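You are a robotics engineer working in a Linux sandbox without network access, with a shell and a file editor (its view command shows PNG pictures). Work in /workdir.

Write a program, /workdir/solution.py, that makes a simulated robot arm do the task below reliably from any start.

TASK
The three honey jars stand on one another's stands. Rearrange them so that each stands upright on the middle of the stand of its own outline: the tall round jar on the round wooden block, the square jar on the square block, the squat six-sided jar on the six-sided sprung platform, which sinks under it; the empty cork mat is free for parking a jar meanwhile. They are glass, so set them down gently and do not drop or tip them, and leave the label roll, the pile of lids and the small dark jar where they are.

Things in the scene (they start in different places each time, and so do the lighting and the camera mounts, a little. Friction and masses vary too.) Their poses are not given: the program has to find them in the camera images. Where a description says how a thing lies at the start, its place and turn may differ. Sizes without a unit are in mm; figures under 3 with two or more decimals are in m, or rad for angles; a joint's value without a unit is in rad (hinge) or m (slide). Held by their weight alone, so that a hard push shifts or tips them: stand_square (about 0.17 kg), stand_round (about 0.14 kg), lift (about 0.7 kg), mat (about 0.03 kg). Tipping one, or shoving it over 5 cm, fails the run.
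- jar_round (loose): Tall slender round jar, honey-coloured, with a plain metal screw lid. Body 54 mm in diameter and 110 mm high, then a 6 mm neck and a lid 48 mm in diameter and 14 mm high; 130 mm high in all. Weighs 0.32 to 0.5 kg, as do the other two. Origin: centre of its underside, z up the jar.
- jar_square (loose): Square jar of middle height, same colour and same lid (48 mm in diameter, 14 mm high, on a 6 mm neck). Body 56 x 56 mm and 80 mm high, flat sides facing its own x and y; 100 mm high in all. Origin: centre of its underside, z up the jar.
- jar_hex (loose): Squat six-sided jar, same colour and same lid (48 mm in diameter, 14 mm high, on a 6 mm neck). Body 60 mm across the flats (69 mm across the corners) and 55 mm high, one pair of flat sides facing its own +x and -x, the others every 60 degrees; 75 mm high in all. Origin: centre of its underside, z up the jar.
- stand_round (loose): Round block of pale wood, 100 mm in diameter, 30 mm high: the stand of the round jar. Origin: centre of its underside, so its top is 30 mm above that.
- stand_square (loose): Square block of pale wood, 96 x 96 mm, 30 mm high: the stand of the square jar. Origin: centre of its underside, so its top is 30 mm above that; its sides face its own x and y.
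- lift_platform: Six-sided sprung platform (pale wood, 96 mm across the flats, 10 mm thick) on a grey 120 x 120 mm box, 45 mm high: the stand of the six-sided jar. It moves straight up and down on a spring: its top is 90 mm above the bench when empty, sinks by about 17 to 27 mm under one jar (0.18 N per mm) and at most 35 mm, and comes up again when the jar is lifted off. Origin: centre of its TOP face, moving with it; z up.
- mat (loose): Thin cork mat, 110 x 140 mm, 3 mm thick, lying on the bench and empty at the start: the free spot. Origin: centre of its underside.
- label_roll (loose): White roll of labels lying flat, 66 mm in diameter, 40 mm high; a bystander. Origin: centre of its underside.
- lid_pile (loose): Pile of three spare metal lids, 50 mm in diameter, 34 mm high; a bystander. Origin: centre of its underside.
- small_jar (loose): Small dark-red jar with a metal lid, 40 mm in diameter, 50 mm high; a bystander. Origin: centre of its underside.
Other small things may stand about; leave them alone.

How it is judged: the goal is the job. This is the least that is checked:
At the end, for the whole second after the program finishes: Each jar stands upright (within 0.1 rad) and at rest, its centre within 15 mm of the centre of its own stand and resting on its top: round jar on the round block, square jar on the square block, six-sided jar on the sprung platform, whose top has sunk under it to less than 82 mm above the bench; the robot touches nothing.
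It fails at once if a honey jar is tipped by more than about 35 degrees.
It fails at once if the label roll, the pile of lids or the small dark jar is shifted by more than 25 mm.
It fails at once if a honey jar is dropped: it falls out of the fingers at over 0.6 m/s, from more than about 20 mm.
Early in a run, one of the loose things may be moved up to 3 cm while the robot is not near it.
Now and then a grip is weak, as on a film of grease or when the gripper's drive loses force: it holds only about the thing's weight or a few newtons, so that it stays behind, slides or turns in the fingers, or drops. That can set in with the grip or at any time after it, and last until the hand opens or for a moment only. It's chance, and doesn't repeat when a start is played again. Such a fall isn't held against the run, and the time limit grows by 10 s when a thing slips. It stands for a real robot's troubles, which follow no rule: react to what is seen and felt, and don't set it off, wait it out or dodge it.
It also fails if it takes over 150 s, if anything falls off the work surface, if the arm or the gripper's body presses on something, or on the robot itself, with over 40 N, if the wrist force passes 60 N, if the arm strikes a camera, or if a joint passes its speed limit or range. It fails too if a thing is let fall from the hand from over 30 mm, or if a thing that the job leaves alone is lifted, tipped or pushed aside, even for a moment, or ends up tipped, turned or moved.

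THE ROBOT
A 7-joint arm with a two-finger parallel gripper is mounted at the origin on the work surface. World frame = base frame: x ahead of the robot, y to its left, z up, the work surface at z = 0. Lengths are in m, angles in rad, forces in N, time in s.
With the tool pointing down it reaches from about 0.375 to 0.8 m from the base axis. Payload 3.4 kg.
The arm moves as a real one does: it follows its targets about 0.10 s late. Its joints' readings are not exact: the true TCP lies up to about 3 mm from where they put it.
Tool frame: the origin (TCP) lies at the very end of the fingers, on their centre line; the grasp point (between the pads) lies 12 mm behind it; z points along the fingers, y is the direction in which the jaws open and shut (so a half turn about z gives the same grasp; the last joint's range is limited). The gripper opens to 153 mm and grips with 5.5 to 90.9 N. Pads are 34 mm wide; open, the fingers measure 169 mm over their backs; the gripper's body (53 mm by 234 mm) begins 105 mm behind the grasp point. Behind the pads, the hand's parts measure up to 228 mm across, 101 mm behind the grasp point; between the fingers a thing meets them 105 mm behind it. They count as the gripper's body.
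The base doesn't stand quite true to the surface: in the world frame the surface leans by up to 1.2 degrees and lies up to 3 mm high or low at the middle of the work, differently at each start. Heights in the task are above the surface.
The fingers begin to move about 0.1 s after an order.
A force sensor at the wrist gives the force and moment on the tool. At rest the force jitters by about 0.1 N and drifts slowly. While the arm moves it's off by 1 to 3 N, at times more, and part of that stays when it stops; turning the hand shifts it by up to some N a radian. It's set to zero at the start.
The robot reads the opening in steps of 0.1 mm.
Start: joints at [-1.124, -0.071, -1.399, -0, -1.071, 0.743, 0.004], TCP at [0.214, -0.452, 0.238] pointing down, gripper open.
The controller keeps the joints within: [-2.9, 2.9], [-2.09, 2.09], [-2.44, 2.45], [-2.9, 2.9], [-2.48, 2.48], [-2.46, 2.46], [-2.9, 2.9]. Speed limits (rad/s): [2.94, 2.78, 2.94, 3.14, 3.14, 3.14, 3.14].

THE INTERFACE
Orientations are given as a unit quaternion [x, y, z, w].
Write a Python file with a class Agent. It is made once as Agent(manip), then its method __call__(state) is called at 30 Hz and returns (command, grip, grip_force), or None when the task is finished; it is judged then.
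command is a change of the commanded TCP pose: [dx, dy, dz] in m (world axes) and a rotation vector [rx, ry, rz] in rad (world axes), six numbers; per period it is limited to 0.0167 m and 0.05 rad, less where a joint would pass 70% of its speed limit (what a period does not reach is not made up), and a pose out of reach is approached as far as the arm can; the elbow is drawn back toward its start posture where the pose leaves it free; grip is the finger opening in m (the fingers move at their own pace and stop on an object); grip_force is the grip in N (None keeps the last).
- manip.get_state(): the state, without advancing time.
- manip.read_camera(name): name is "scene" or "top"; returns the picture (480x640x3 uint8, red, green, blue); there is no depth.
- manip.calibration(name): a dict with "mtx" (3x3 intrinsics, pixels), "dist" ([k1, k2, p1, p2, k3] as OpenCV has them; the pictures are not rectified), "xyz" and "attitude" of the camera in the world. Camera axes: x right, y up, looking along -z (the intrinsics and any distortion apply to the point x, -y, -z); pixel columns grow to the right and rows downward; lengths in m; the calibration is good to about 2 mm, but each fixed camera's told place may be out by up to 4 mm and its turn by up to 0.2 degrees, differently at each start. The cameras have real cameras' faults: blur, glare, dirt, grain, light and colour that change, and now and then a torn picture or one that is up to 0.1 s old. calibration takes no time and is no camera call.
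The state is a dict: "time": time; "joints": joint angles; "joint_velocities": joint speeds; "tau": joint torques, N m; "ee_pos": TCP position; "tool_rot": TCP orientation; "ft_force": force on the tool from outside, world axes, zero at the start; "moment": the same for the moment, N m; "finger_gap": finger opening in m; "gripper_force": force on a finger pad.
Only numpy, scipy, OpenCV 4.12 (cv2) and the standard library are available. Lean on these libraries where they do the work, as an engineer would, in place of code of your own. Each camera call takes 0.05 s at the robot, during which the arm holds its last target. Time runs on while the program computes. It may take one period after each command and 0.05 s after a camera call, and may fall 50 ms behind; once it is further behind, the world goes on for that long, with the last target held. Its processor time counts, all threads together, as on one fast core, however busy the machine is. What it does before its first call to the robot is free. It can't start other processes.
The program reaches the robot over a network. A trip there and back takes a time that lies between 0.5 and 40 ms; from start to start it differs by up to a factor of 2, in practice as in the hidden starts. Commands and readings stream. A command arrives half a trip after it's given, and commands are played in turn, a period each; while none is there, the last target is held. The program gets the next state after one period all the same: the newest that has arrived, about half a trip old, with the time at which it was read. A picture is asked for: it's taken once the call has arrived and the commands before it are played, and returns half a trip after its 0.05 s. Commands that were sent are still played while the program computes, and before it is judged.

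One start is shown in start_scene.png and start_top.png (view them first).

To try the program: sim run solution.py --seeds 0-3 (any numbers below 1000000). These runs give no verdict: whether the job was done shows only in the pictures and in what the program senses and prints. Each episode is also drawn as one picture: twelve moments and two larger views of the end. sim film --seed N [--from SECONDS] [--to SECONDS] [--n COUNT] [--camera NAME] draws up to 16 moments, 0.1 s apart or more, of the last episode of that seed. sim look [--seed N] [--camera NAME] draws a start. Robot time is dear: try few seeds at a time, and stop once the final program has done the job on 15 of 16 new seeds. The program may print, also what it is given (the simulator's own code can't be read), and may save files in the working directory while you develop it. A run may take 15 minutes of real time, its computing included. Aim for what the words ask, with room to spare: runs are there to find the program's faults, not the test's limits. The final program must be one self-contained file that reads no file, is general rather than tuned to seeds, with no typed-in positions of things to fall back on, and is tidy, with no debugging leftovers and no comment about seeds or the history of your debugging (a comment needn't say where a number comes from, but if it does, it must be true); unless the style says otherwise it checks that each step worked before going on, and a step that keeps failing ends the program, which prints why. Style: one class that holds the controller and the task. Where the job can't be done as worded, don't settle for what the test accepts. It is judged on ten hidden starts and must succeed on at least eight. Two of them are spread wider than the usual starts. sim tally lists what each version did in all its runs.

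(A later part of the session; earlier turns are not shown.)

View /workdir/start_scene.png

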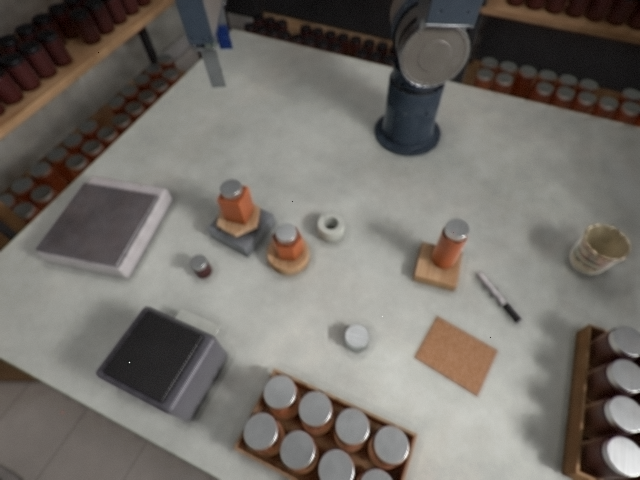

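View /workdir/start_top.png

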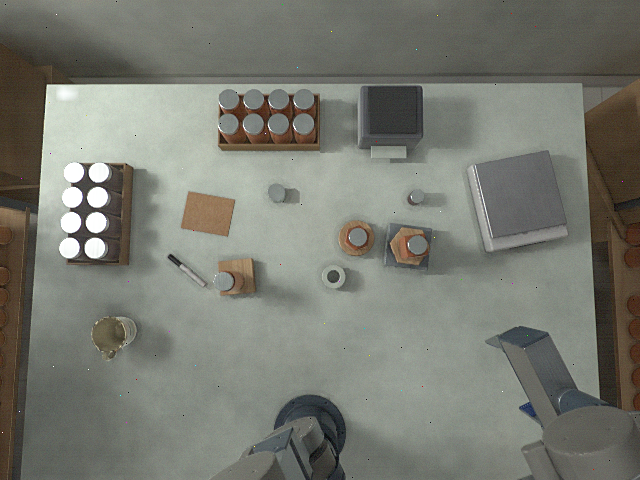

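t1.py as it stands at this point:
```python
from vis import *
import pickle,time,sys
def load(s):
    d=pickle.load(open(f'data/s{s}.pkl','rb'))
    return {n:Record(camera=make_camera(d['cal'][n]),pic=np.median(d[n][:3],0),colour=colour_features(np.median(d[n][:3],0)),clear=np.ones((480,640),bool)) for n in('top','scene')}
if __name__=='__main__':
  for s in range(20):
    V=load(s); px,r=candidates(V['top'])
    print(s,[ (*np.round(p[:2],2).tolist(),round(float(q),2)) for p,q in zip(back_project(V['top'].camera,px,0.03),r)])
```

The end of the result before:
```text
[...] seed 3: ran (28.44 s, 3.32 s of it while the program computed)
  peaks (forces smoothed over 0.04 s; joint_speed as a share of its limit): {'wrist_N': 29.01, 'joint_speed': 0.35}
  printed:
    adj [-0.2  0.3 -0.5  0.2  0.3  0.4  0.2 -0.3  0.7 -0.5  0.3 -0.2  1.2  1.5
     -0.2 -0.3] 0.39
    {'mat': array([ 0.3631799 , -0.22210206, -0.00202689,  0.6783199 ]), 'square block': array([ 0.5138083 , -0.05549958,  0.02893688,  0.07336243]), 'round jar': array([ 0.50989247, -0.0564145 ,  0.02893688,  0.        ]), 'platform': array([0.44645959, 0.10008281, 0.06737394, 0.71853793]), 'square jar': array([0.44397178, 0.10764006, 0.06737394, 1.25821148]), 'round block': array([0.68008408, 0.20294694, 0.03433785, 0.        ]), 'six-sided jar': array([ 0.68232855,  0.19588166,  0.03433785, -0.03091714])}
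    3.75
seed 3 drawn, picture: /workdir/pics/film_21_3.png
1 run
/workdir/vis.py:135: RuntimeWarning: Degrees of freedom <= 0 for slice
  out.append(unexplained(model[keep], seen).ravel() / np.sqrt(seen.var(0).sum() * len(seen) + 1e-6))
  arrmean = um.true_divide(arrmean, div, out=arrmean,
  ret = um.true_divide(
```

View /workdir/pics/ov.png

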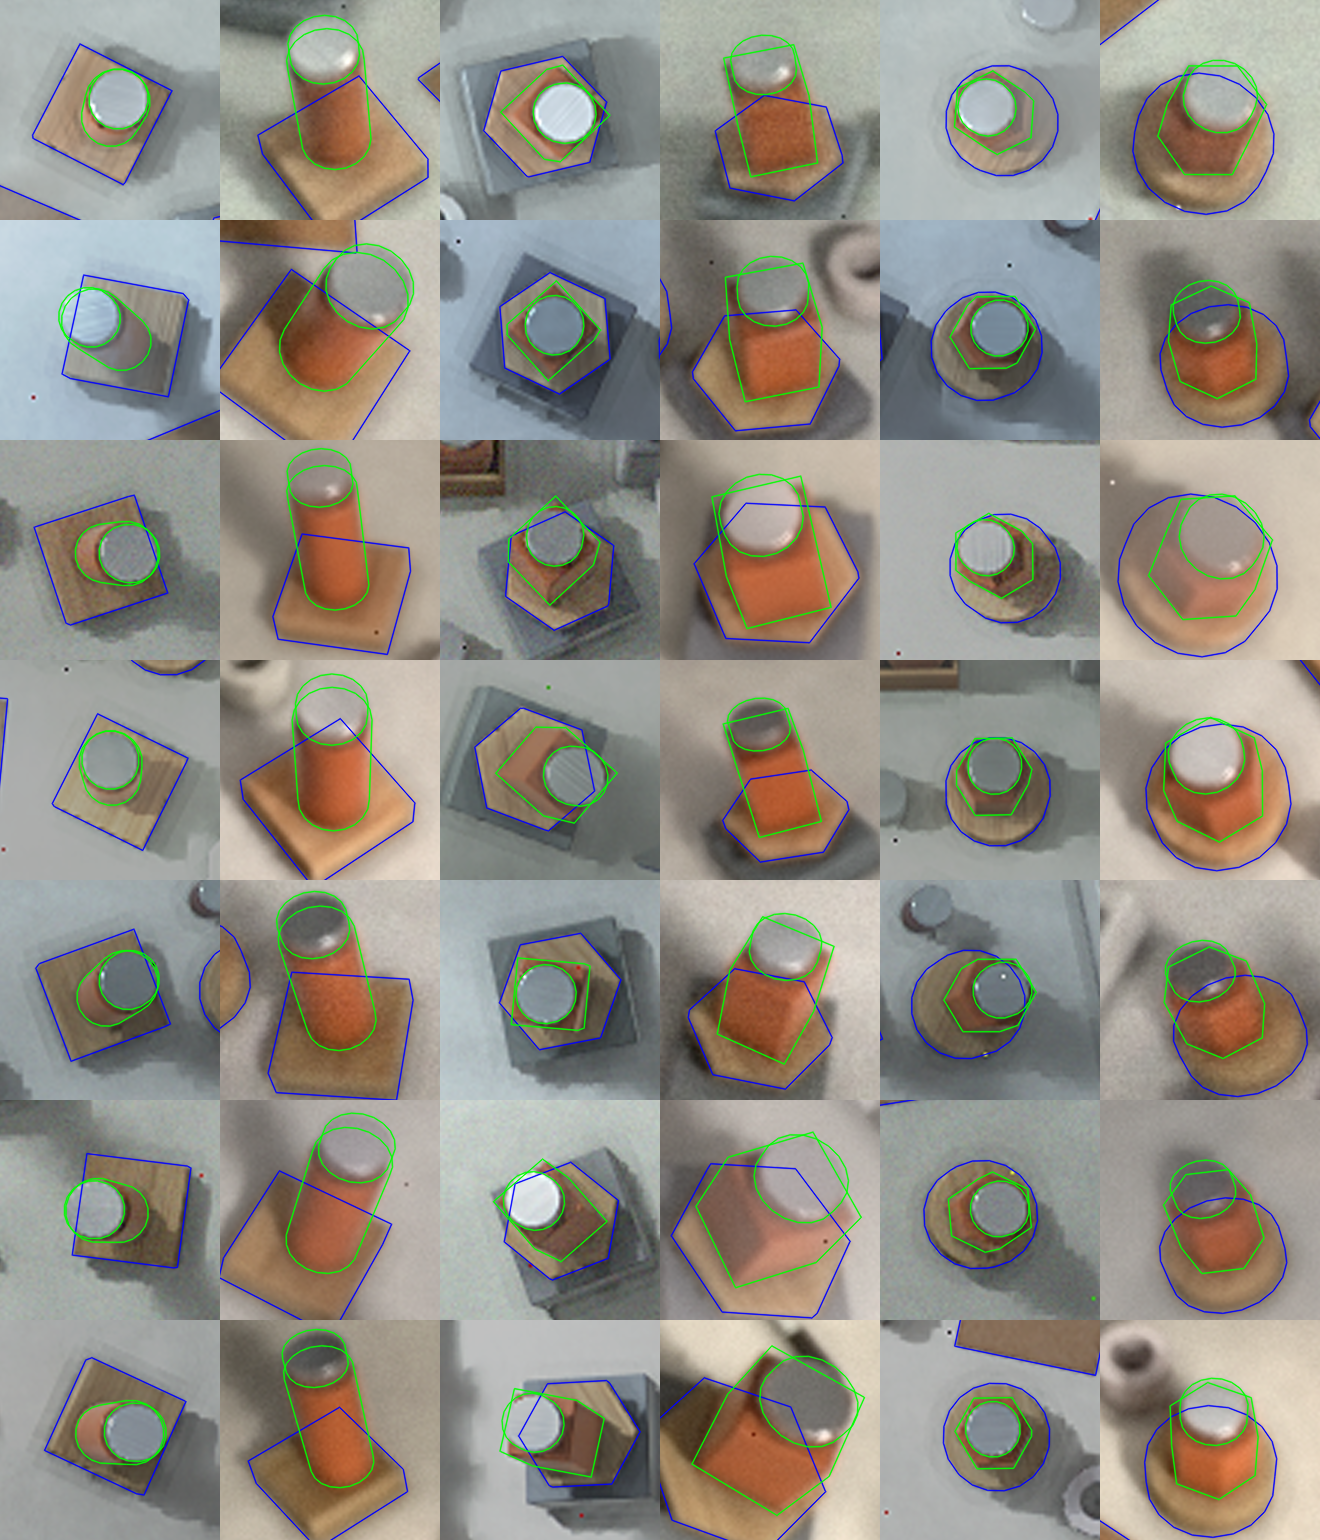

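```bash
cd /workdir; python3 - <<'E'
import pickle,numpy as np,cv2
L=pickle.load(open('data/exp.log','rb'))
for i,(s,p,t,g) in enumerate(L):
    if i%(2 if t in('close','lower') else 5)==0: print(f"{s['time']:.2f} {t:6s} z={s['ee_pos'][2]*1e3:.1f}",np.round((s['ee_pos']-p)*1e3,1),np.round(s['ft_force'],2),np.round(s['moment'],3),f"g {g*1e3:.0f} {s['finger_gap']*1e3:.1f} {s['gripper_force']:.1f}")
a=[pickle.load(open(f'data/{n}.pkl','rb'))[1] for n in('hover','grip')]
cv2.imwrite('pics/z.png',np.vstack([np.hstack([x['top'],x['scene']]) for x in a])[...,::-1])
E
```

View /workdir/pics/film_21_3.png

View /workdir/pics/z.png

```text
0.00        z=237.8 [0. 0. 0.] [0. 0. 0.] [-0.003 -0.005 -0.007] g 100 152.9 0.0
3.88 go     z=237.8 [-0.2 -0.5 -0. ] [ 0.09 -0.02 -0.1 ] [-0.002  0.02  -0.017] g 100 148.1 0.0
4.05 go     z=238.0 [-1.9 -4.6  0.1] [-0.39 -0.44  0.07] [-0.035  0.018 -0.012] g 100 114.3 0.0
4.22 go     z=238.2 [ -4.6 -11.5   0.3] [ 0.48 -0.57 -0.25] [-0.034  0.004  0.001] g 100 100.5 0.0
4.38 go     z=238.4 [ -8.  -19.6   0.4] [-0.59 -1.01 -0.19] [-0.05   0.036  0.016] g 100 100.0 0.0
4.55 go     z=238.5 [-11.5 -28.2   0.5] [-0.31  0.12  0.06] [-0.048  0.03   0.004] g 100 100.0 0.0
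4.72 go     z=238.7 [-15.  -36.5   0.4] [-0.12  0.01 -0.55] [-0.051  0.013  0.002] g 100 100.0 0.0
4.88 go     z=238.8 [-18.  -43.6   0.4] [-0.29  0.44 -0.49] [-0.033  0.03  -0.007] g 100 100.0 0.0
5.05 go     z=239.1 [-20.3 -48.7   0.4] [-0.08 -1.03 -0.72] [-0.024  0.02   0.002] g 100 100.0 0.0
5.22 go     z=239.4 [-21.5 -51.5   0.5] [-0.34 -1.59 -0.08] [-0.012  0.001  0.006] g 100 100.0 0.0
5.38 go     z=239.7 [-21.5 -51.6   0.6] [ 0.96 -0.05  0.31] [0.002 0.013 0.   ] g 100 100.0 0.0
5.55 go     z=239.8 [-21.  -48.8   0.5] [ 0.63 -0.4  -1.25] [0.027 0.029 0.002] g 100 100.0 0.0
5.72 go     z=240.0 [-19.1 -43.7   0.4] [-0.69  1.31  1.16] [ 0.031  0.001 -0.014] g 100 100.0 0.0
5.88 go     z=240.2 [-16.4 -36.6   0.5] [-1.04  1.76 -0.  ] [ 0.045 -0.005 -0.005] g 100 100.0 0.0
6.05 go     z=240.3 [-13.2 -28.2   0.5] [-0.46 -0.22  0.49] [ 0.046 -0.031  0.01 ] g 100 100.0 0.0
6.22 go     z=240.4 [ -9.5 -19.3   0.4] [-0.92  0.41 -0.07] [ 0.054 -0.012  0.007] g 100 100.0 0.0
6.38 go     z=240.5 [ -5.9 -11.    0.5] [ 0.14  0.71 -0.4 ] [ 0.056 -0.007  0.019] g 100 100.0 0.0
6.55 go     z=240.6 [-2.2 -5.1  0.6] [-0.23  0.37 -0.4 ] [ 0.05  -0.021  0.003] g 100 100.0 0.0
6.72 go     z=240.6 [-0.4 -1.6  0.6] [-0.25  0.23 -0.31] [ 0.024 -0.022  0.003] g 100 100.0 0.0
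6.88        z=240.7 [-0.1 -1.   0.7] [-0.29 -0.18 -0.25] [ 0.007  0.004 -0.004] g 100 100.0 0.0
7.05        z=240.7 [ 0.  -0.9  0.7] [-0.24 -0.05 -0.02] [-0.004  0.001 -0.004] g 100 100.0 0.0
7.22        z=240.7 [ 0.1 -0.6  0.7] [-0.2  -0.38 -0.45] [-0.017  0.003  0.001] g 100 100.0 0.0
7.53 down   z=240.6 [ 0.1 -0.5  1. ] [-0.29 -0.28 -0.3 ] [ 0.004 -0.022 -0.003] g 100 100.0 0.0
7.69 down   z=240.6 [ 0.2 -0.4  4.3] [-0.47 -0.25 -0.14] [0.    0.014 0.015] g 100 100.0 0.0
7.86 down   z=236.6 [ 0.5 -0.4  8.6] [-0.44 -0.37  0.31] [0.002 0.007 0.009] g 100 100.0 0.0
8.03 down   z=226.8 [ 0.2 -0.5 12.5] [-0.49  0.03  0.74] [0.016 0.021 0.008] g 100 100.0 0.0
8.19 down   z=212.6 [ 0.1 -0.5 16.3] [-0.36 -0.59  0.05] [-0.011 -0.004  0.003] g 100 100.0 0.0
8.36 down   z=194.3 [ 0.  -0.5 18.5] [ 0.12 -0.06  0.11] [ 0.006  0.01  -0.013] g 100 100.0 0.0
8.53 down   z=173.9 [ 0.  -0.5 18.9] [ 0.27 -0.2  -0.17] [ 0.005 -0.     0.001] g 100 100.0 0.0
8.69 down   z=153.0 [-0.1 -0.5 16.6] [-0.07  0.27 -0.04] [-0.004 -0.001  0.006] g 100 100.0 0.0
8.86 down   z=134.6 [-0.2 -0.5 12.9] [-0.23 -0.16 -0.67] [0.005 0.004 0.008] g 100 100.0 0.0
9.03 down   z=120.8 [-0.1 -0.5  8.5] [ 0.3   0.15 -0.5 ] [ 0.016  0.007 -0.002] g 100 100.0 0.0
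9.19 down   z=112.2 [ 0.  -0.5  4.1] [-0.18 -0.19 -0.24] [0.006 0.    0.004] g 100 100.0 0.0
9.36 down   z=108.8 [ 0.2 -0.4  1.4] [-0.33 -0.07 -0.2 ] [ 0.003 -0.002 -0.011] g 100 100.0 0.0
9.53        z=108.4 [ 0.5 -0.4  1.1] [-0.26 -0.27 -0.23] [ 0.007  0.002 -0.003] g 100 100.0 0.0
9.69        z=108.3 [ 0.5 -0.4  1. ] [-0.24 -0.02 -0.16] [ 0.007  0.001 -0.001] g 100 100.0 0.0
9.86        z=108.1 [ 0.4 -0.4  0.7] [-0.5  -0.06 -0.17] [-0.004  0.01  -0.006] g 100 100.0 0.0
9.93 close  z=108.0 [ 0.3 -0.4  0.7] [-0.15 -0.04 -0.18] [ 0.005 -0.003 -0.008] g 99 100.0 0.0
9.99 close  z=108.0 [ 0.3 -0.4  0.6] [-0.3  -0.09 -0.33] [ 0.    -0.005  0.025] g 97 100.0 0.0
10.06 close  z=108.0 [ 0.4 -0.4  0.6] [-0.34 -0.01 -0.03] [ 0.005 -0.001  0.003] g 95 99.7 0.0
10.12 close  z=108.0 [ 0.4 -0.4  0.6] [-0.12 -0.05 -0.1 ] [-0.002  0.004  0.008] g 93 98.2 0.0
10.19 close  z=108.0 [ 0.4 -0.4  0.6] [-0.23  0.07 -0.09] [-0.008  0.016  0.009] g 91 96.3 0.0
10.26 close  z=107.9 [ 0.4 -0.3  0.6] [-0.17 -0.3   0.04] [-0.001  0.001 -0.007] g 89 94.3 0.0
10.32 close  z=107.9 [ 0.3 -0.4  0.5] [-0.47  0.01 -0.18] [0.018 0.016 0.008] g 87 92.5 0.0
10.39 close  z=107.9 [ 0.2 -0.4  0.5] [-0.3  -0.   -0.05] [-0.007  0.004  0.005] g 85 90.5 0.0
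10.46 close  z=107.9 [ 0.2 -0.4  0.5] [-0.42 -0.16 -0.02] [-0.004  0.009  0.007] g 83 88.4 0.0
10.53 close  z=107.9 [ 0.1 -0.4  0.5] [-0.33  0.05 -0.24] [-0.001 -0.012  0.001] g 81 86.4 0.0
10.59 close  z=107.9 [ 0.1 -0.4  0.5] [-0.37  0.07 -0.17] [ 0.002 -0.    -0.   ] g 79 84.4 0.0
10.66 close  z=107.9 [ 0.1 -0.4  0.5] [-0.27 -0.13  0.01] [-0.01   0.003 -0.004] g 77 82.4 0.0
10.72 close  z=107.9 [ 0.1 -0.4  0.5] [-0.13 -0.08 -0.43] [-0.005  0.006  0.012] g 75 80.4 0.0
10.79 close  z=107.9 [ 0.1 -0.4  0.5] [-0.41  0.17 -0.25] [-0.004  0.005 -0.017] g 73 78.4 0.0
10.86 close  z=107.9 [ 0.1 -0.4  0.6] [-0.14 -0.01 -0.24] [ 0.014  0.003 -0.002] g 71 76.4 0.0
10.93 close  z=108.0 [ 0.1 -0.4  0.6] [-0.38  0.04 -0.16] [ 0.018 -0.009 -0.004] g 69 74.4 0.0
10.99 close  z=108.0 [ 0.1 -0.4  0.6] [-0.26 -0.01 -0.21] [-0.006 -0.005  0.002] g 67 72.4 0.0
11.06 close  z=108.0 [ 0.1 -0.4  0.6] [-0.44  0.05 -0.04] [-0.006  0.005 -0.006] g 65 70.3 0.0
11.12 close  z=108.0 [ 0.1 -0.4  0.7] [-0.2   0.09 -0.13] [-0.008  0.007  0.009] g 63 68.3 0.0
11.19 close  z=108.0 [ 0.1 -0.4  0.7] [-0.2   0.24  0.01] [ 0.     0.004 -0.008] g 61 66.3 0.0
11.26 close  z=108.0 [ 0.1 -0.4  0.7] [-0.18 -0.08 -0.12] [-0.01  -0.005  0.008] g 59 64.5 0.0
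11.32 close  z=108.0 [ 0.1 -0.4  0.7] [-0.3  -0.11 -0.34] [ 0.006  0.017 -0.003] g 57 62.4 0.0
11.39 close  z=108.0 [ 0.1 -0.4  0.7] [-0.32 -0.14  0.01] [ 0.008 -0.013 -0.015] g 55 60.4 0.0
11.46 close  z=108.0 [ 0.2 -0.3  0.7] [-0.39  0.54 -0.23] [ 0.154  0.014 -0.013] g 53 58.4 0.3
11.53 close  z=108.0 [ 0.2 -0.3  0.7] [-0.18  0.15 -0.36] [ 0.073 -0.022  0.006] g 51 57.2 38.7
11.59 close  z=108.0 [ 0.2 -0.3  0.7] [-0.42  0.07 -0.25] [ 0.075 -0.012  0.016] g 49 57.2 38.7
11.66 close  z=108.0 [ 0.2 -0.3  0.7] [-0.25  0.21 -0.16] [ 0.076 -0.039 -0.003] g 47 57.2 38.7
11.72 close  z=108.0 [ 0.2 -0.3  0.7] [-0.16  0.13 -0.02] [ 0.086 -0.046 -0.004] g 45 57.2 38.7
11.79 close  z=108.0 [ 0.2 -0.3  0.7] [-0.09  0.14 -0.17] [ 0.084 -0.05   0.005] g 43 57.2 38.7
11.86 close  z=108.0 [ 0.2 -0.3  0.7] [-0.1   0.1  -0.38] [ 0.094 -0.041 -0.006] g 41 57.2 38.7
12.03        z=108.0 [ 0.2 -0.3  0.7] [-0.27  0.18 -0.23] [ 0.088 -0.076 -0.001] g 41 57.2 38.7
12.19        z=108.0 [ 0.2 -0.3  0.7] [ 0.01  0.28 -0.12] [ 0.101 -0.077 -0.004] g 41 57.2 38.7
12.36        z=108.0 [ 0.2 -0.3  0.7] [ 0.26  0.29 -0.14] [ 0.09  -0.098 -0.004] g 41 57.2 38.7
12.66 lift   z=108.0 [ 0.2 -0.3  0.5] [ 0.2   0.32 -0.38] [ 0.107 -0.127 -0.001] g 41 57.2 38.7
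12.82 lift   z=108.1 [ 0.1 -0.3 -0.7] [ 0.74  0.35 -0.23] [ 0.127 -0.232  0.011] g 41 57.2 38.7
12.99 lift   z=109.1 [-0.1 -0.4 -2.8] [ 0.39  0.24 -0.97] [ 0.082 -0.17   0.001] g 41 57.2 38.7
13.16 lift   z=112.8 [-0.2 -0.4 -4.2] [-0.22 -0.03 -1.78] [ 0.033 -0.044  0.008] g 41 57.2 38.7
13.32 lift   z=118.3 [-0.3 -0.4 -5.5] [-0.68 -0.14 -2.38] [-0.043  0.051 -0.001] g 41 57.2 38.7
13.49 lift   z=125.3 [-0.  -0.4 -6.3] [ 0.36  0.24 -4.01] [ 0.001 -0.    -0.006] g 41 57.2 38.7
13.66 lift   z=133.2 [ 0.1 -0.4 -6.2] [-0.07  0.04 -4.06] [ 0.011 -0.021 -0.003] g 41 57.2 38.7
13.82 lift   z=141.1 [ 0.2 -0.4 -5.3] [ 0.16 -0.59 -3.98] [ 0.014 -0.022 -0.001] g 41 57.2 38.7
13.99 lift   z=148.0 [ 0.3 -0.4 -4. ] [-0.33 -0.11 -3.9 ] [ 0.009 -0.028  0.001] g 41 57.2 38.7
14.16 lift   z=153.2 [ 0.2 -0.4 -2.3] [-0.4   0.17 -3.9 ] [ 0.006 -0.013  0.001] g 41 57.2 38.7
14.32 lift   z=156.4 [ 0.2 -0.4 -0.7] [-0.12  0.03 -4.19] [ 0.026 -0.017  0.003] g 41 57.2 38.7
14.49 lift   z=157.7 [ 0.1 -0.4  0.4] [ 0.11  0.09 -4.14] [-0.002 -0.023  0.009] g 41 57.2 38.7
14.66        z=157.9 [ 0.  -0.5  0.5] [-0.26  0.01 -4.25] [ 0.025 -0.013 -0.008] g 41 57.2 38.7
14.82        z=157.9 [ 0.  -0.5  0.5] [-0.19  0.2  -4.18] [ 0.023 -0.01  -0.005] g 41 57.2 38.7
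14.99        z=158.0 [ 0.1 -0.5  0.6] [-0.15  0.01 -4.26] [ 0.012 -0.011  0.012] g 41 57.2 38.7
15.16 side   z=158.0 [ 0.1 -0.4  0.6] [-0.24 -0.07 -4.18] [ 0.014 -0.02   0.002] g 41 57.2 38.7
15.32 side   z=158.1 [-0.5 -0.4 -0.1] [-0.4   0.01 -4.19] [ 0.008 -0.007  0.004] g 41 57.2 38.7
15.49 side   z=159.4 [-2.5 -0.3 -2.1] [-0.27 -0.16 -4.48] [0.005 0.007 0.001] g 41 57.2 38.7
15.66 side   z=163.0 [-4.5 -0.2 -4.6] [ 0.24 -0.03 -4.09] [ 0.015  0.011 -0.015] g 41 57.2 38.7
15.82 side   z=169.4 [-5.3 -0.3 -6.3] [-0.23 -0.29 -4.63] [ 0.    -0.005  0.004] g 41 57.2 38.7
15.99 side   z=177.6 [-5.1 -0.4 -6.4] [ 0.14 -0.36 -4.7 ] [ 0.01  -0.018  0.008] g 41 57.2 38.7
16.16 side   z=185.9 [-4.1 -0.4 -5.2] [-0.06  0.28 -4.37] [ 0.01  -0.021 -0.   ] g 41 57.2 38.7
16.32 side   z=192.6 [-2.4 -0.4 -3. ] [-0.09 -0.12 -4.06] [-0.002 -0.052  0.005] g 41 57.2 38.7
16.49 side   z=196.6 [-0.7 -0.4 -0.6] [-0.14 -0.05 -4.11] [ 0.017 -0.039  0.007] g 41 57.2 38.7
16.66 back   z=197.8 [-0.  -0.4  0.5] [-0.2   0.03 -4.17] [ 0.004 -0.035  0.003] g 41 57.2 38.7
16.82 back   z=197.8 [ 0.5 -0.5  1.3] [-0.2  -0.02 -4.34] [ 0.027 -0.026  0.009] g 41 57.2 38.7
16.99 back   z=197.1 [ 2.8 -0.5  3.8] [ 0.07  0.01 -3.94] [ 0.019 -0.04  -0.002] g 41 57.2 38.7
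17.16 back   z=193.2 [ 4.6 -0.9  6.1] [ 0.34  0.23 -4.26] [ 0.011 -0.032  0.001] g 41 57.2 38.7
17.32 back   z=186.6 [ 5.4 -0.7  7.6] [ 0.36 -0.43 -4.12] [ 0.014 -0.022  0.018] g 41 57.2 38.7
17.49 back   z=178.5 [ 5.4 -0.5  7.7] [ 0.    0.18 -4.67] [-0.    -0.028 -0.002] g 41 57.2 38.7
17.66 back   z=170.2 [ 4.3 -0.5  6.5] [ 0.04 -0.51 -4.18] [ 0.005 -0.002  0.004] g 41 57.2 38.7
17.82 back   z=163.4 [ 2.7 -0.5  4.3] [-0.44  0.6  -4.66] [ 0.015 -0.001 -0.015] g 41 57.2 38.7
17.99 back   z=159.4 [ 1.  -0.5  2. ] [-0.03  0.09 -4.24] [ 0.011 -0.003  0.008] g 41 57.2 38.7
18.16        z=158.2 [ 0.3 -0.4  0.8] [-0.08 -0.29 -3.84] [ 0.001 -0.011  0.013] g 41 57.2 38.7
18.32        z=158.2 [ 0.4 -0.4  0.8] [ 0.12 -0.08 -3.9 ] [ 0.013 -0.027 -0.001] g 41 57.2 38.7
18.49        z=158.2 [ 0.4 -0.4  0.8] [ 0.18 -0.37 -3.84] [ 0.012 -0.018 -0.003] g 41 57.2 38.7
18.66        z=158.1 [ 0.3 -0.4  0.7] [ 0.13 -0.07 -4.02] [ 0.019 -0.011 -0.001] g 41 57.2 38.7
18.73 lower  z=158.1 [ 0.2 -0.4  1.3] [ 0.35  0.02 -4.  ] [ 0.004 -0.013  0.01 ] g 41 57.2 38.7
18.79 lower  z=158.0 [ 0.2 -0.4  2.5] [ 0.21  0.15 -3.97] [ 0.018 -0.016 -0.01 ] g 41 57.2 38.7
18.86 lower  z=157.8 [ 0.2 -0.5  3.4] [ 0.21  0.23 -3.8 ] [ 0.018 -0.027 -0.004] g 41 57.2 38.7
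18.93 lower  z=156.9 [ 0.  -0.5  3.7] [ 0.09  0.06 -3.73] [ 0.019 -0.013  0.004] g 41 57.2 38.7
18.99 lower  z=155.6 [-0.1 -0.5  3.7] [ 0.1   0.03 -3.95] [ 0.017 -0.014 -0.001] g 41 57.2 38.7
19.06 lower  z=154.3 [-0.2 -0.5  3.6] [ 0.13 -0.19 -3.88] [ 0.028 -0.02   0.008] g 41 57.2 38.7
19.12 lower  z=153.0 [-0.1 -0.5  3.5] [-0.15  0.06 -4.04] [ 0.013 -0.031 -0.003] g 41 57.2 38.7
19.19 lower  z=151.8 [-0.1 -0.5  3.4] [-0.23 -0.07 -4.08] [ 0.003 -0.021  0.008] g 41 57.2 38.7
19.26 lower  z=150.5 [ 0.  -0.5  3.4] [-0.16 -0.04 -3.74] [ 0.001 -0.02   0.007] g 41 57.2 38.7
19.32 lower  z=149.3 [ 0.1 -0.5  3.4] [ 0.04 -0.1  -3.91] [ 0.002 -0.017  0.005] g 41 57.2 38.7
19.39 lower  z=148.1 [ 0.1 -0.4  3.3] [ 0.05 -0.23 -4.1 ] [ 0.017 -0.009 -0.004] g 41 57.2 38.7
19.46 lower  z=146.9 [ 0.1 -0.4  3.3] [-0.08  0.   -4.11] [ 0.009 -0.018  0.008] g 41 57.2 38.7
19.52 lower  z=145.7 [ 0.1 -0.4  3.3] [ 0.36 -0.21 -4.16] [ 0.007 -0.018  0.008] g 41 57.2 38.7
19.59 lower  z=144.4 [ 0.1 -0.4  3.3] [ 0.16 -0.06 -3.88] [ 0.006 -0.016  0.001] g 41 57.2 38.7
19.66 lower  z=143.2 [ 0.1 -0.4  3.3] [-0.08 -0.   -3.77] [ 0.006 -0.012 -0.004] g 41 57.2 38.7
19.73 lower  z=142.0 [ 0.1 -0.4  3.3] [ 0.07  0.13 -3.75] [ 0.007 -0.018  0.009] g 41 57.2 38.7
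19.79 lower  z=140.9 [ 0.1 -0.4  3.3] [ 0.29 -0.36 -3.81] [ 0.009 -0.016  0.002] g 41 57.2 38.7
19.86 lower  z=139.7 [ 0.1 -0.4  3.3] [ 0.26  0.03 -4.02] [ 0.017 -0.011  0.011] g 41 57.2 38.7
19.93 lower  z=138.5 [ 0.1 -0.4  3.3] [-0.16  0.04 -3.65] [ 0.018 -0.003 -0.011] g 41 57.2 38.7
19.99 lower  z=137.2 [ 0.1 -0.4  3.3] [-0.05  0.27 -3.86] [ 0.016 -0.016 -0.014] g 41 57.2 38.7
20.06 lower  z=136.0 [ 0.1 -0.4  3.3] [-0.21  0.28 -3.96] [ 0.008 -0.006  0.006] g 41 57.2 38.7
20.12 lower  z=134.8 [ 0.1 -0.4  3.3] [-0.07 -0.07 -4.3 ] [ 0.01  -0.019  0.006] g 41 57.2 38.7
20.19 lower  z=133.6 [ 0.1 -0.4  3.3] [-0.09 -0.13 -3.99] [ 0.015 -0.026  0.005] g 41 57.2 38.7
20.26 lower  z=132.4 [ 0.1 -0.4  3.3] [-0.17 -0.23 -4.02] [ 0.004 -0.028  0.001] g 41 57.2 38.7
20.32 lower  z=131.2 [ 0.1 -0.4  3.3] [-0.13  0.16 -3.96] [ 0.02  -0.024  0.01 ] g 41 57.2 38.7
20.39 lower  z=130.0 [ 0.1 -0.4  3.3] [-0.23 -0.27 -4.19] [ 0.025 -0.017  0.013] g 41 57.2 38.7
20.46 lower  z=128.9 [ 0.1 -0.4  3.3] [ 0.12 -0.06 -3.87] [ 0.008 -0.02  -0.009] g 41 57.2 38.7
20.52 lower  z=127.7 [ 0.2 -0.4  3.3] [-0.05  0.19 -3.31] [ 0.021 -0.005  0.001] g 41 57.2 38.7
20.59 lower  z=126.5 [ 0.2 -0.4  3.3] [ 0.1   0.11 -3.28] [0.028 0.009 0.011] g 41 57.2 38.7
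20.66 lower  z=125.3 [ 0.2 -0.3  3.4] [-0.29 -0.21 -3.14] [0.038 0.001 0.001] g 41 57.2 38.7
20.73 lower  z=124.1 [ 0.2 -0.3  3.4] [-0.6   0.13 -2.65] [ 0.053  0.006 -0.001] g 41 57.2 38.7
20.79 lower  z=122.9 [ 0.2 -0.3  3.4] [-0.15 -0.19 -2.93] [ 0.054 -0.017 -0.003] g 41 57.2 38.7
20.86 lower  z=121.7 [ 0.2 -0.3  3.4] [-0.07 -0.19 -2.46] [ 0.071 -0.024 -0.001] g 41 57.2 38.7
20.93 lower  z=120.6 [ 0.3 -0.3  3.4] [ 0.6   0.14 -1.96] [ 0.072 -0.014 -0.008] g 41 57.2 38.7
20.99 lower  z=119.4 [ 0.3 -0.3  3.4] [-0.1   0.32 -1.94] [ 0.087 -0.051  0.007] g 41 57.2 38.7
21.06 lower  z=118.2 [ 0.3 -0.3  3.4] [-0.05  0.21 -1.96] [ 0.09  -0.06   0.008] g 41 57.2 38.7
21.12 lower  z=117.0 [ 0.3 -0.3  3.4] [ 0.24  0.4  -1.5 ] [ 0.119 -0.084  0.002] g 41 57.2 38.7
21.19 lower  z=115.8 [ 0.4 -0.3  3.4] [ 0.5   0.65 -1.4 ] [ 0.125 -0.106  0.011] g 41 57.2 38.7
21.26 lower  z=114.6 [ 0.4 -0.3  3.4] [ 0.26  0.53 -1.06] [ 0.133 -0.123  0.006] g 41 57.2 38.7
21.32 lower  z=113.4 [ 0.4 -0.3  3.4] [ 0.65  0.48 -0.89] [ 0.137 -0.164 -0.001] g 41 57.2 38.7
21.39 lower  z=112.2 [ 0.4 -0.3  3.4] [ 0.61  0.32 -0.45] [ 0.117 -0.186  0.002] g 41 57.2 38.7
21.46 lower  z=111.0 [ 0.4 -0.3  3.4] [ 0.76  0.33 -0.14] [ 0.108 -0.203 -0.016] g 41 57.2 38.7
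21.52 lower  z=109.8 [ 0.4 -0.3  3.4] [ 0.85  0.11 -0.29] [ 0.102 -0.209  0.007] g 41 57.2 38.7
21.59 lower  z=108.6 [ 0.4 -0.3  3.4] [0.49 0.23 0.08] [ 0.11  -0.224  0.015] g 41 57.2 38.7
21.66 lower  z=107.4 [ 0.4 -0.3  3.4] [0.55 0.13 0.31] [ 0.106 -0.236  0.007] g 41 57.2 38.7
21.73 lower  z=106.2 [ 0.4 -0.3  3.4] [1.1  0.31 0.98] [ 0.107 -0.26   0.006] g 41 57.2 38.7
21.79 lower  z=105.0 [ 0.3 -0.3  3.4] [1.05 0.41 0.83] [ 0.125 -0.262  0.001] g 41 57.2 38.7
21.86 lower  z=103.8 [ 0.3 -0.3  3.4] [1.32 0.49 0.91] [ 0.129 -0.273 -0.009] g 41 57.2 38.7
21.93 lower  z=102.6 [ 0.3 -0.3  3.4] [0.91 0.51 1.18] [ 0.126 -0.289 -0.002] g 41 57.2 38.7
21.99 lower  z=101.4 [ 0.3 -0.3  3.4] [1.01 0.59 0.87] [ 0.134 -0.294  0.014] g 41 57.2 38.7
22.06 lower  z=100.2 [ 0.3 -0.3  3.4] [1.16 0.46 1.19] [ 0.133 -0.316 -0.001] g 41 57.2 38.7
22.12 lower  z=99.0 [ 0.3 -0.3  3.4] [1.34 0.1  1.52] [ 0.142 -0.321  0.013] g 41 57.2 38.7
22.19 lower  z=97.8 [ 0.3 -0.3  3.4] [1.16 0.47 2.05] [ 0.133 -0.34   0.015] g 41 57.2 38.7
22.26 lower  z=96.6 [ 0.3 -0.3  3.4] [1.15 0.63 2.36] [ 0.151 -0.336  0.002] g 41 57.2 38.7
22.32 lower  z=95.4 [ 0.3 -0.3  3.4] [1.2  0.8  2.59] [ 0.161 -0.369  0.027] g 41 57.2 38.7
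22.39 lower  z=94.2 [ 0.3 -0.3  3.4] [1.16 0.6  2.59] [ 0.158 -0.363  0.008] g 41 57.2 38.7
22.49        z=93.5 [ 0.4 -0.3  2.7] [-3.84 -0.32 28.27] [-0.162  0.791 -0.006] g 41 57.2 38.7
22.66        z=93.5 [ 0.5 -0.3  2.7] [-4.46 -0.47 28.42] [-0.221  0.977 -0.009] g 41 57.2 38.7
22.82        z=93.5 [ 0.5 -0.3  2.7] [-4.84 -0.62 28.55] [-0.242  1.041 -0.006] g 41 57.2 38.7
22.99        z=93.5 [ 0.5 -0.3  2.7] [-4.97 -0.58 28.56] [-0.257  1.081 -0.007] g 41 57.2 38.7
23.16 rise   z=93.5 [ 0.5 -0.3  2.4] [-5.05 -0.67 28.44] [-0.246  1.112 -0.011] g 41 57.2 38.7
23.32 rise   z=93.5 [ 0.4 -0.3 -0.2] [-4.11 -0.52 26.94] [-0.2    0.899 -0.007] g 41 57.2 38.7
23.49 rise   z=94.2 [ 0.3 -0.3 -4.4] [0.78 0.36 2.08] [ 0.127 -0.256 -0.012] g 41 57.2 38.7
23.66 rise   z=98.5 [-0.3 -0.5 -5.1] [0.75 0.14 1.2 ] [ 0.118 -0.208 -0.002] g 41 57.2 38.7
23.82 rise   z=104.6 [-0.4 -0.5 -2.2] [-1.06 -0.23  0.45] [-0.046  0.206  0.013] g 41 57.2 38.7
23.99 rise   z=107.5 [-0.  -0.4  0.1] [-1.1  -0.26 -0.05] [-0.016  0.172  0.005] g 41 57.2 38.7
24.16        z=107.8 [-0.  -0.4  0.5] [-0.73 -0.34 -0.47] [-0.022  0.135  0.001] g 41 57.2 38.7
24.32        z=107.8 [-0.  -0.4  0.5] [-0.88 -0.2  -0.27] [-0.02   0.142  0.007] g 41 57.2 38.7
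24.49        z=107.8 [-0.  -0.4  0.5] [-0.96 -0.15 -0.19] [-0.016  0.134 -0.009] g 41 57.2 38.7
24.66 open   z=107.9 [-0.  -0.4  0.5] [-1.2  -0.07 -0.24] [-0.033  0.184  0.012] g 100 57.2 38.7
24.82 open   z=108.0 [ 0.  -0.4  0.7] [ 0.02  0.12 -0.32] [ 0.012 -0.005  0.002] g 100 67.8 0.0
24.99 open   z=108.1 [ 0.1 -0.4  0.7] [-0.26  0.15 -0.47] [-0.007 -0.    -0.01 ] g 100 97.2 0.0
25.16 open   z=108.1 [ 0.1 -0.4  0.7] [-0.13  0.02 -0.4 ] [ 0.003 -0.008 -0.004] g 100 100.0 0.0
25.32 open   z=108.1 [ 0.1 -0.4  0.7] [-0.2   0.29 -0.23] [ 0.003 -0.001  0.003] g 100 100.0 0.0
25.49 open   z=108.1 [ 0.1 -0.4  0.7] [ 0.03  0.08 -0.37] [ 0.003 -0.012 -0.001] g 100 100.0 0.0
25.66 up     z=108.1 [ 0.1 -0.4  0.7] [ 0.03  0.3  -0.14] [-0.011 -0.01  -0.006] g 100 100.0 0.0
25.82 up     z=108.2 [ 0.2 -0.4 -1.9] [-0.04  0.08 -0.36] [-0.    -0.006 -0.008] g 100 100.0 0.0
25.99 up     z=111.3 [-0.1 -0.4 -9.9] [-0.21  0.3  -1.41] [0.016 0.008 0.004] g 100 100.0 0.0
26.16 up     z=123.6 [ -0.3  -0.5 -17.8] [ 0.33  0.07 -0.61] [-0.008 -0.012  0.001] g 100 100.0 0.0
26.32 up     z=145.6 [  0.3  -0.3 -22.4] [ 0.69 -0.11 -0.85] [ 0.004  0.013 -0.007] g 100 100.0 0.0
26.49 up     z=173.1 [  0.7  -0.2 -22.7] [-0.28 -0.09 -0.3 ] [-0.001 -0.002 -0.008] g 100 100.0 0.0
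26.66 up     z=201.1 [  1.2  -0.1 -18.1] [-0.01  0.5   0.08] [ 0.008 -0.013 -0.019] g 100 100.0 0.0
26.82 up     z=223.9 [  1.4  -0.  -10.1] [0.3  0.01 0.73] [-0.007  0.005 -0.001] g 100 100.0 0.0
26.99 up     z=236.7 [ 0.9 -0.2 -2.9] [ 0.39 -0.16  0.12] [0.004 0.007 0.001] g 100 100.0 0.0
```

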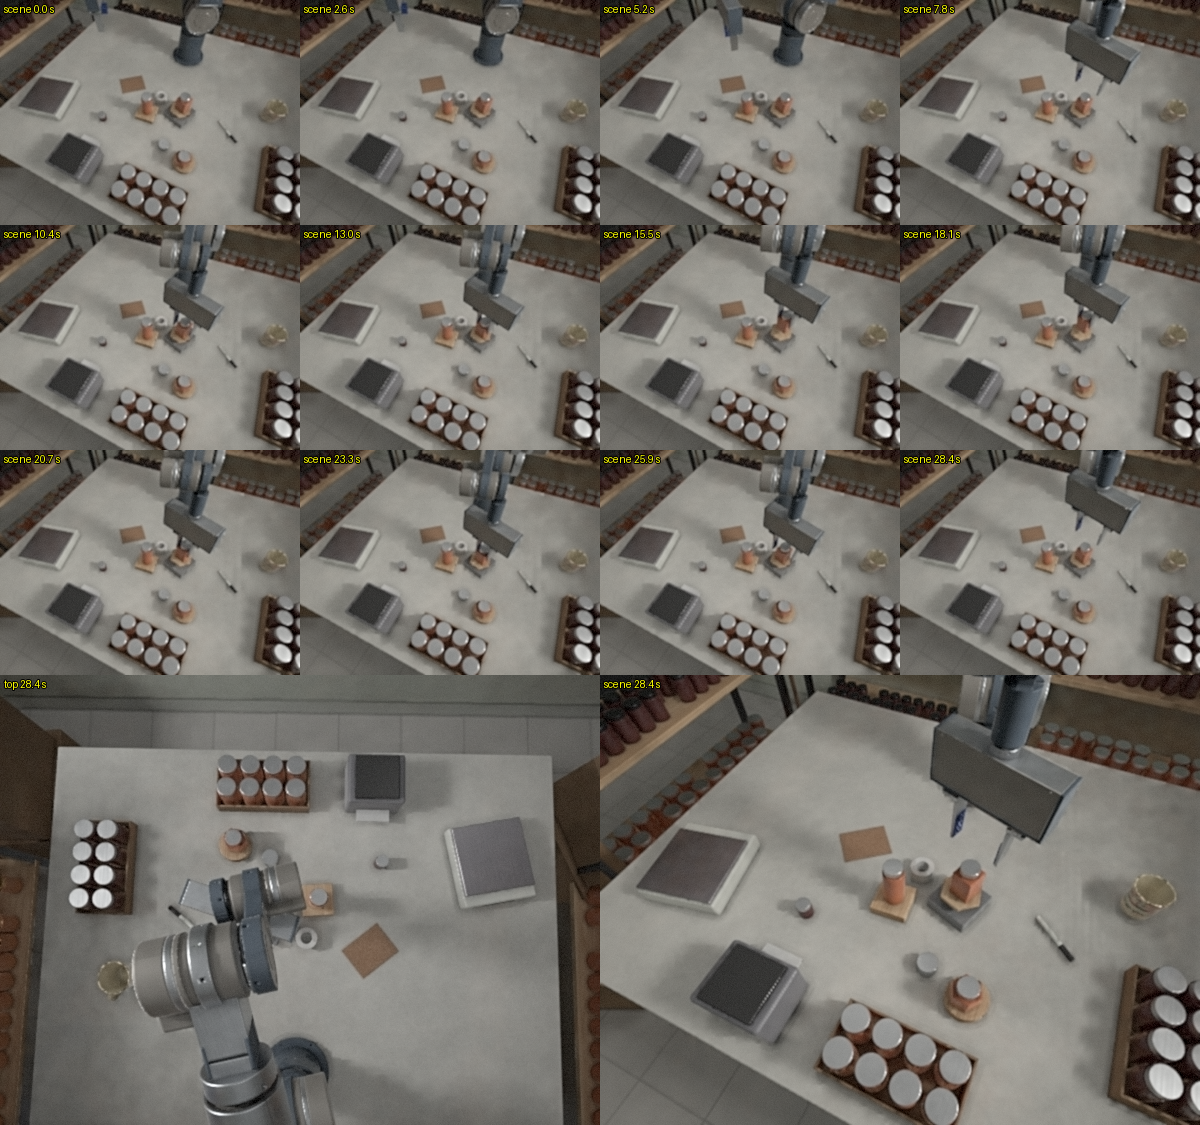

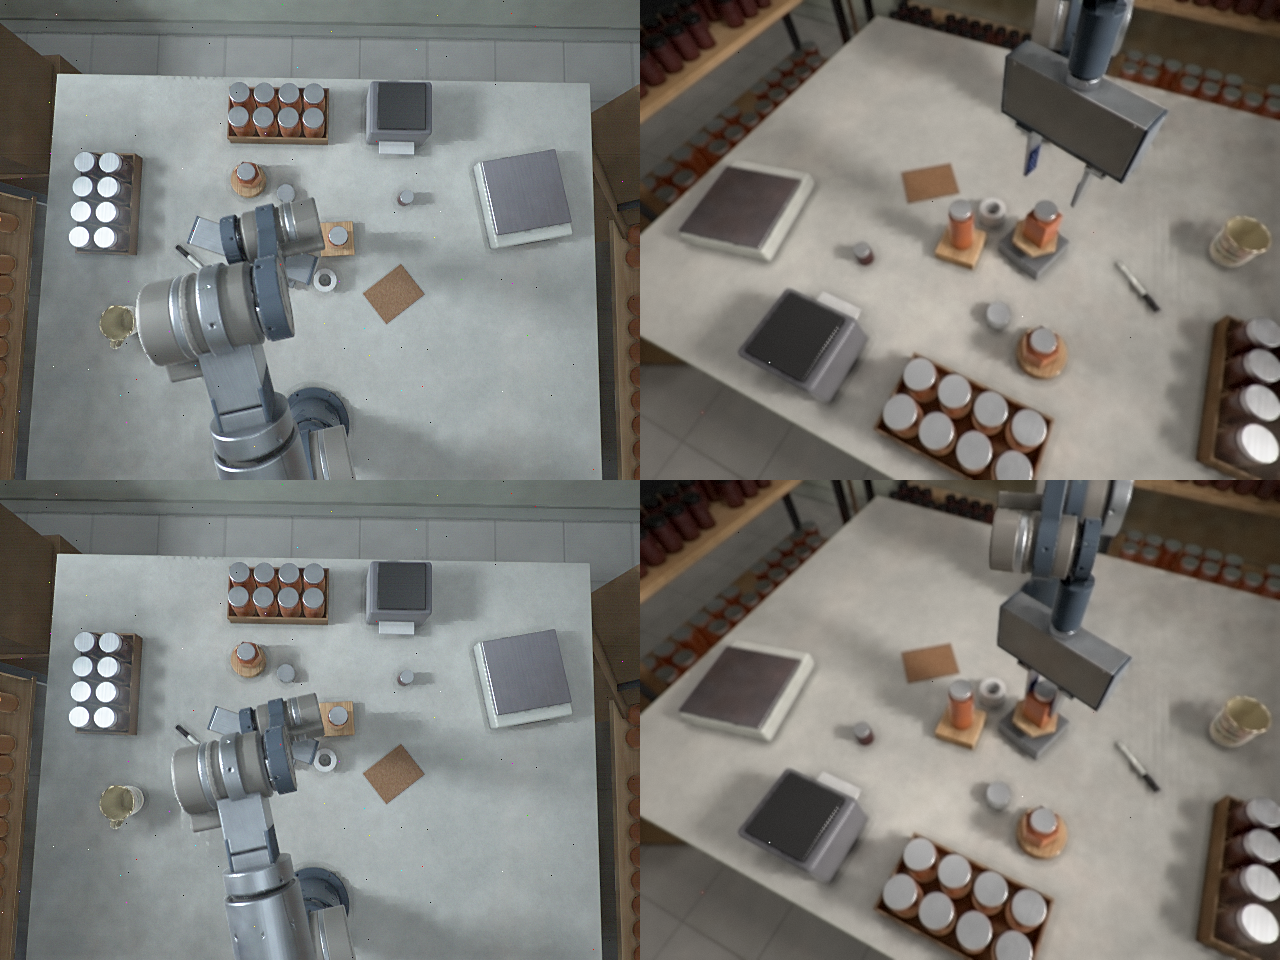

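```bash
cd /workdir; cat > t3.py <<'E'
from t1 import *
ims=[]
for s in range(20):
    V=load(s); p=V['top'].pic.astype(np.float32)
    g=cv2.GaussianBlur(np.log(cv2.medianBlur(p,3)+10),(0,0),0.7)
    g8=np.uint8(np.clip((g-np.median(g,axis=(0,1)))*110+170,0,255))
    e=cv2.Canny(g8,12,30,L2gradient=True)
    gr=cv2.cvtColor(g8,cv2.COLOR_RGB2GRAY)
    c=cv2.HoughCircles(cv2.resize(gr,None,fx=2,fy=2,interpolation=cv2.INTER_CUBIC),cv2.HOUGH_GRADIENT_ALT,1,15,param1=40,param2=0.6,minRadius=12,maxRadius=28)
    im=p.astype(np.uint8)[...,::-1].copy(); im[e>0]=(255,0,0)
    for x,y,r in c[0]/2: cv2.circle(im,(int(x),int(y)),int(r),(0,0,255),2)
    ims.append(im[100:370,130:520])
cv2.imwrite('pics/z.png',np.vstack([np.hstack(ims[i*4:i*4+4]) for i in range(5)]))
E
python3 t3.py
```

View /workdir/pics/z.png

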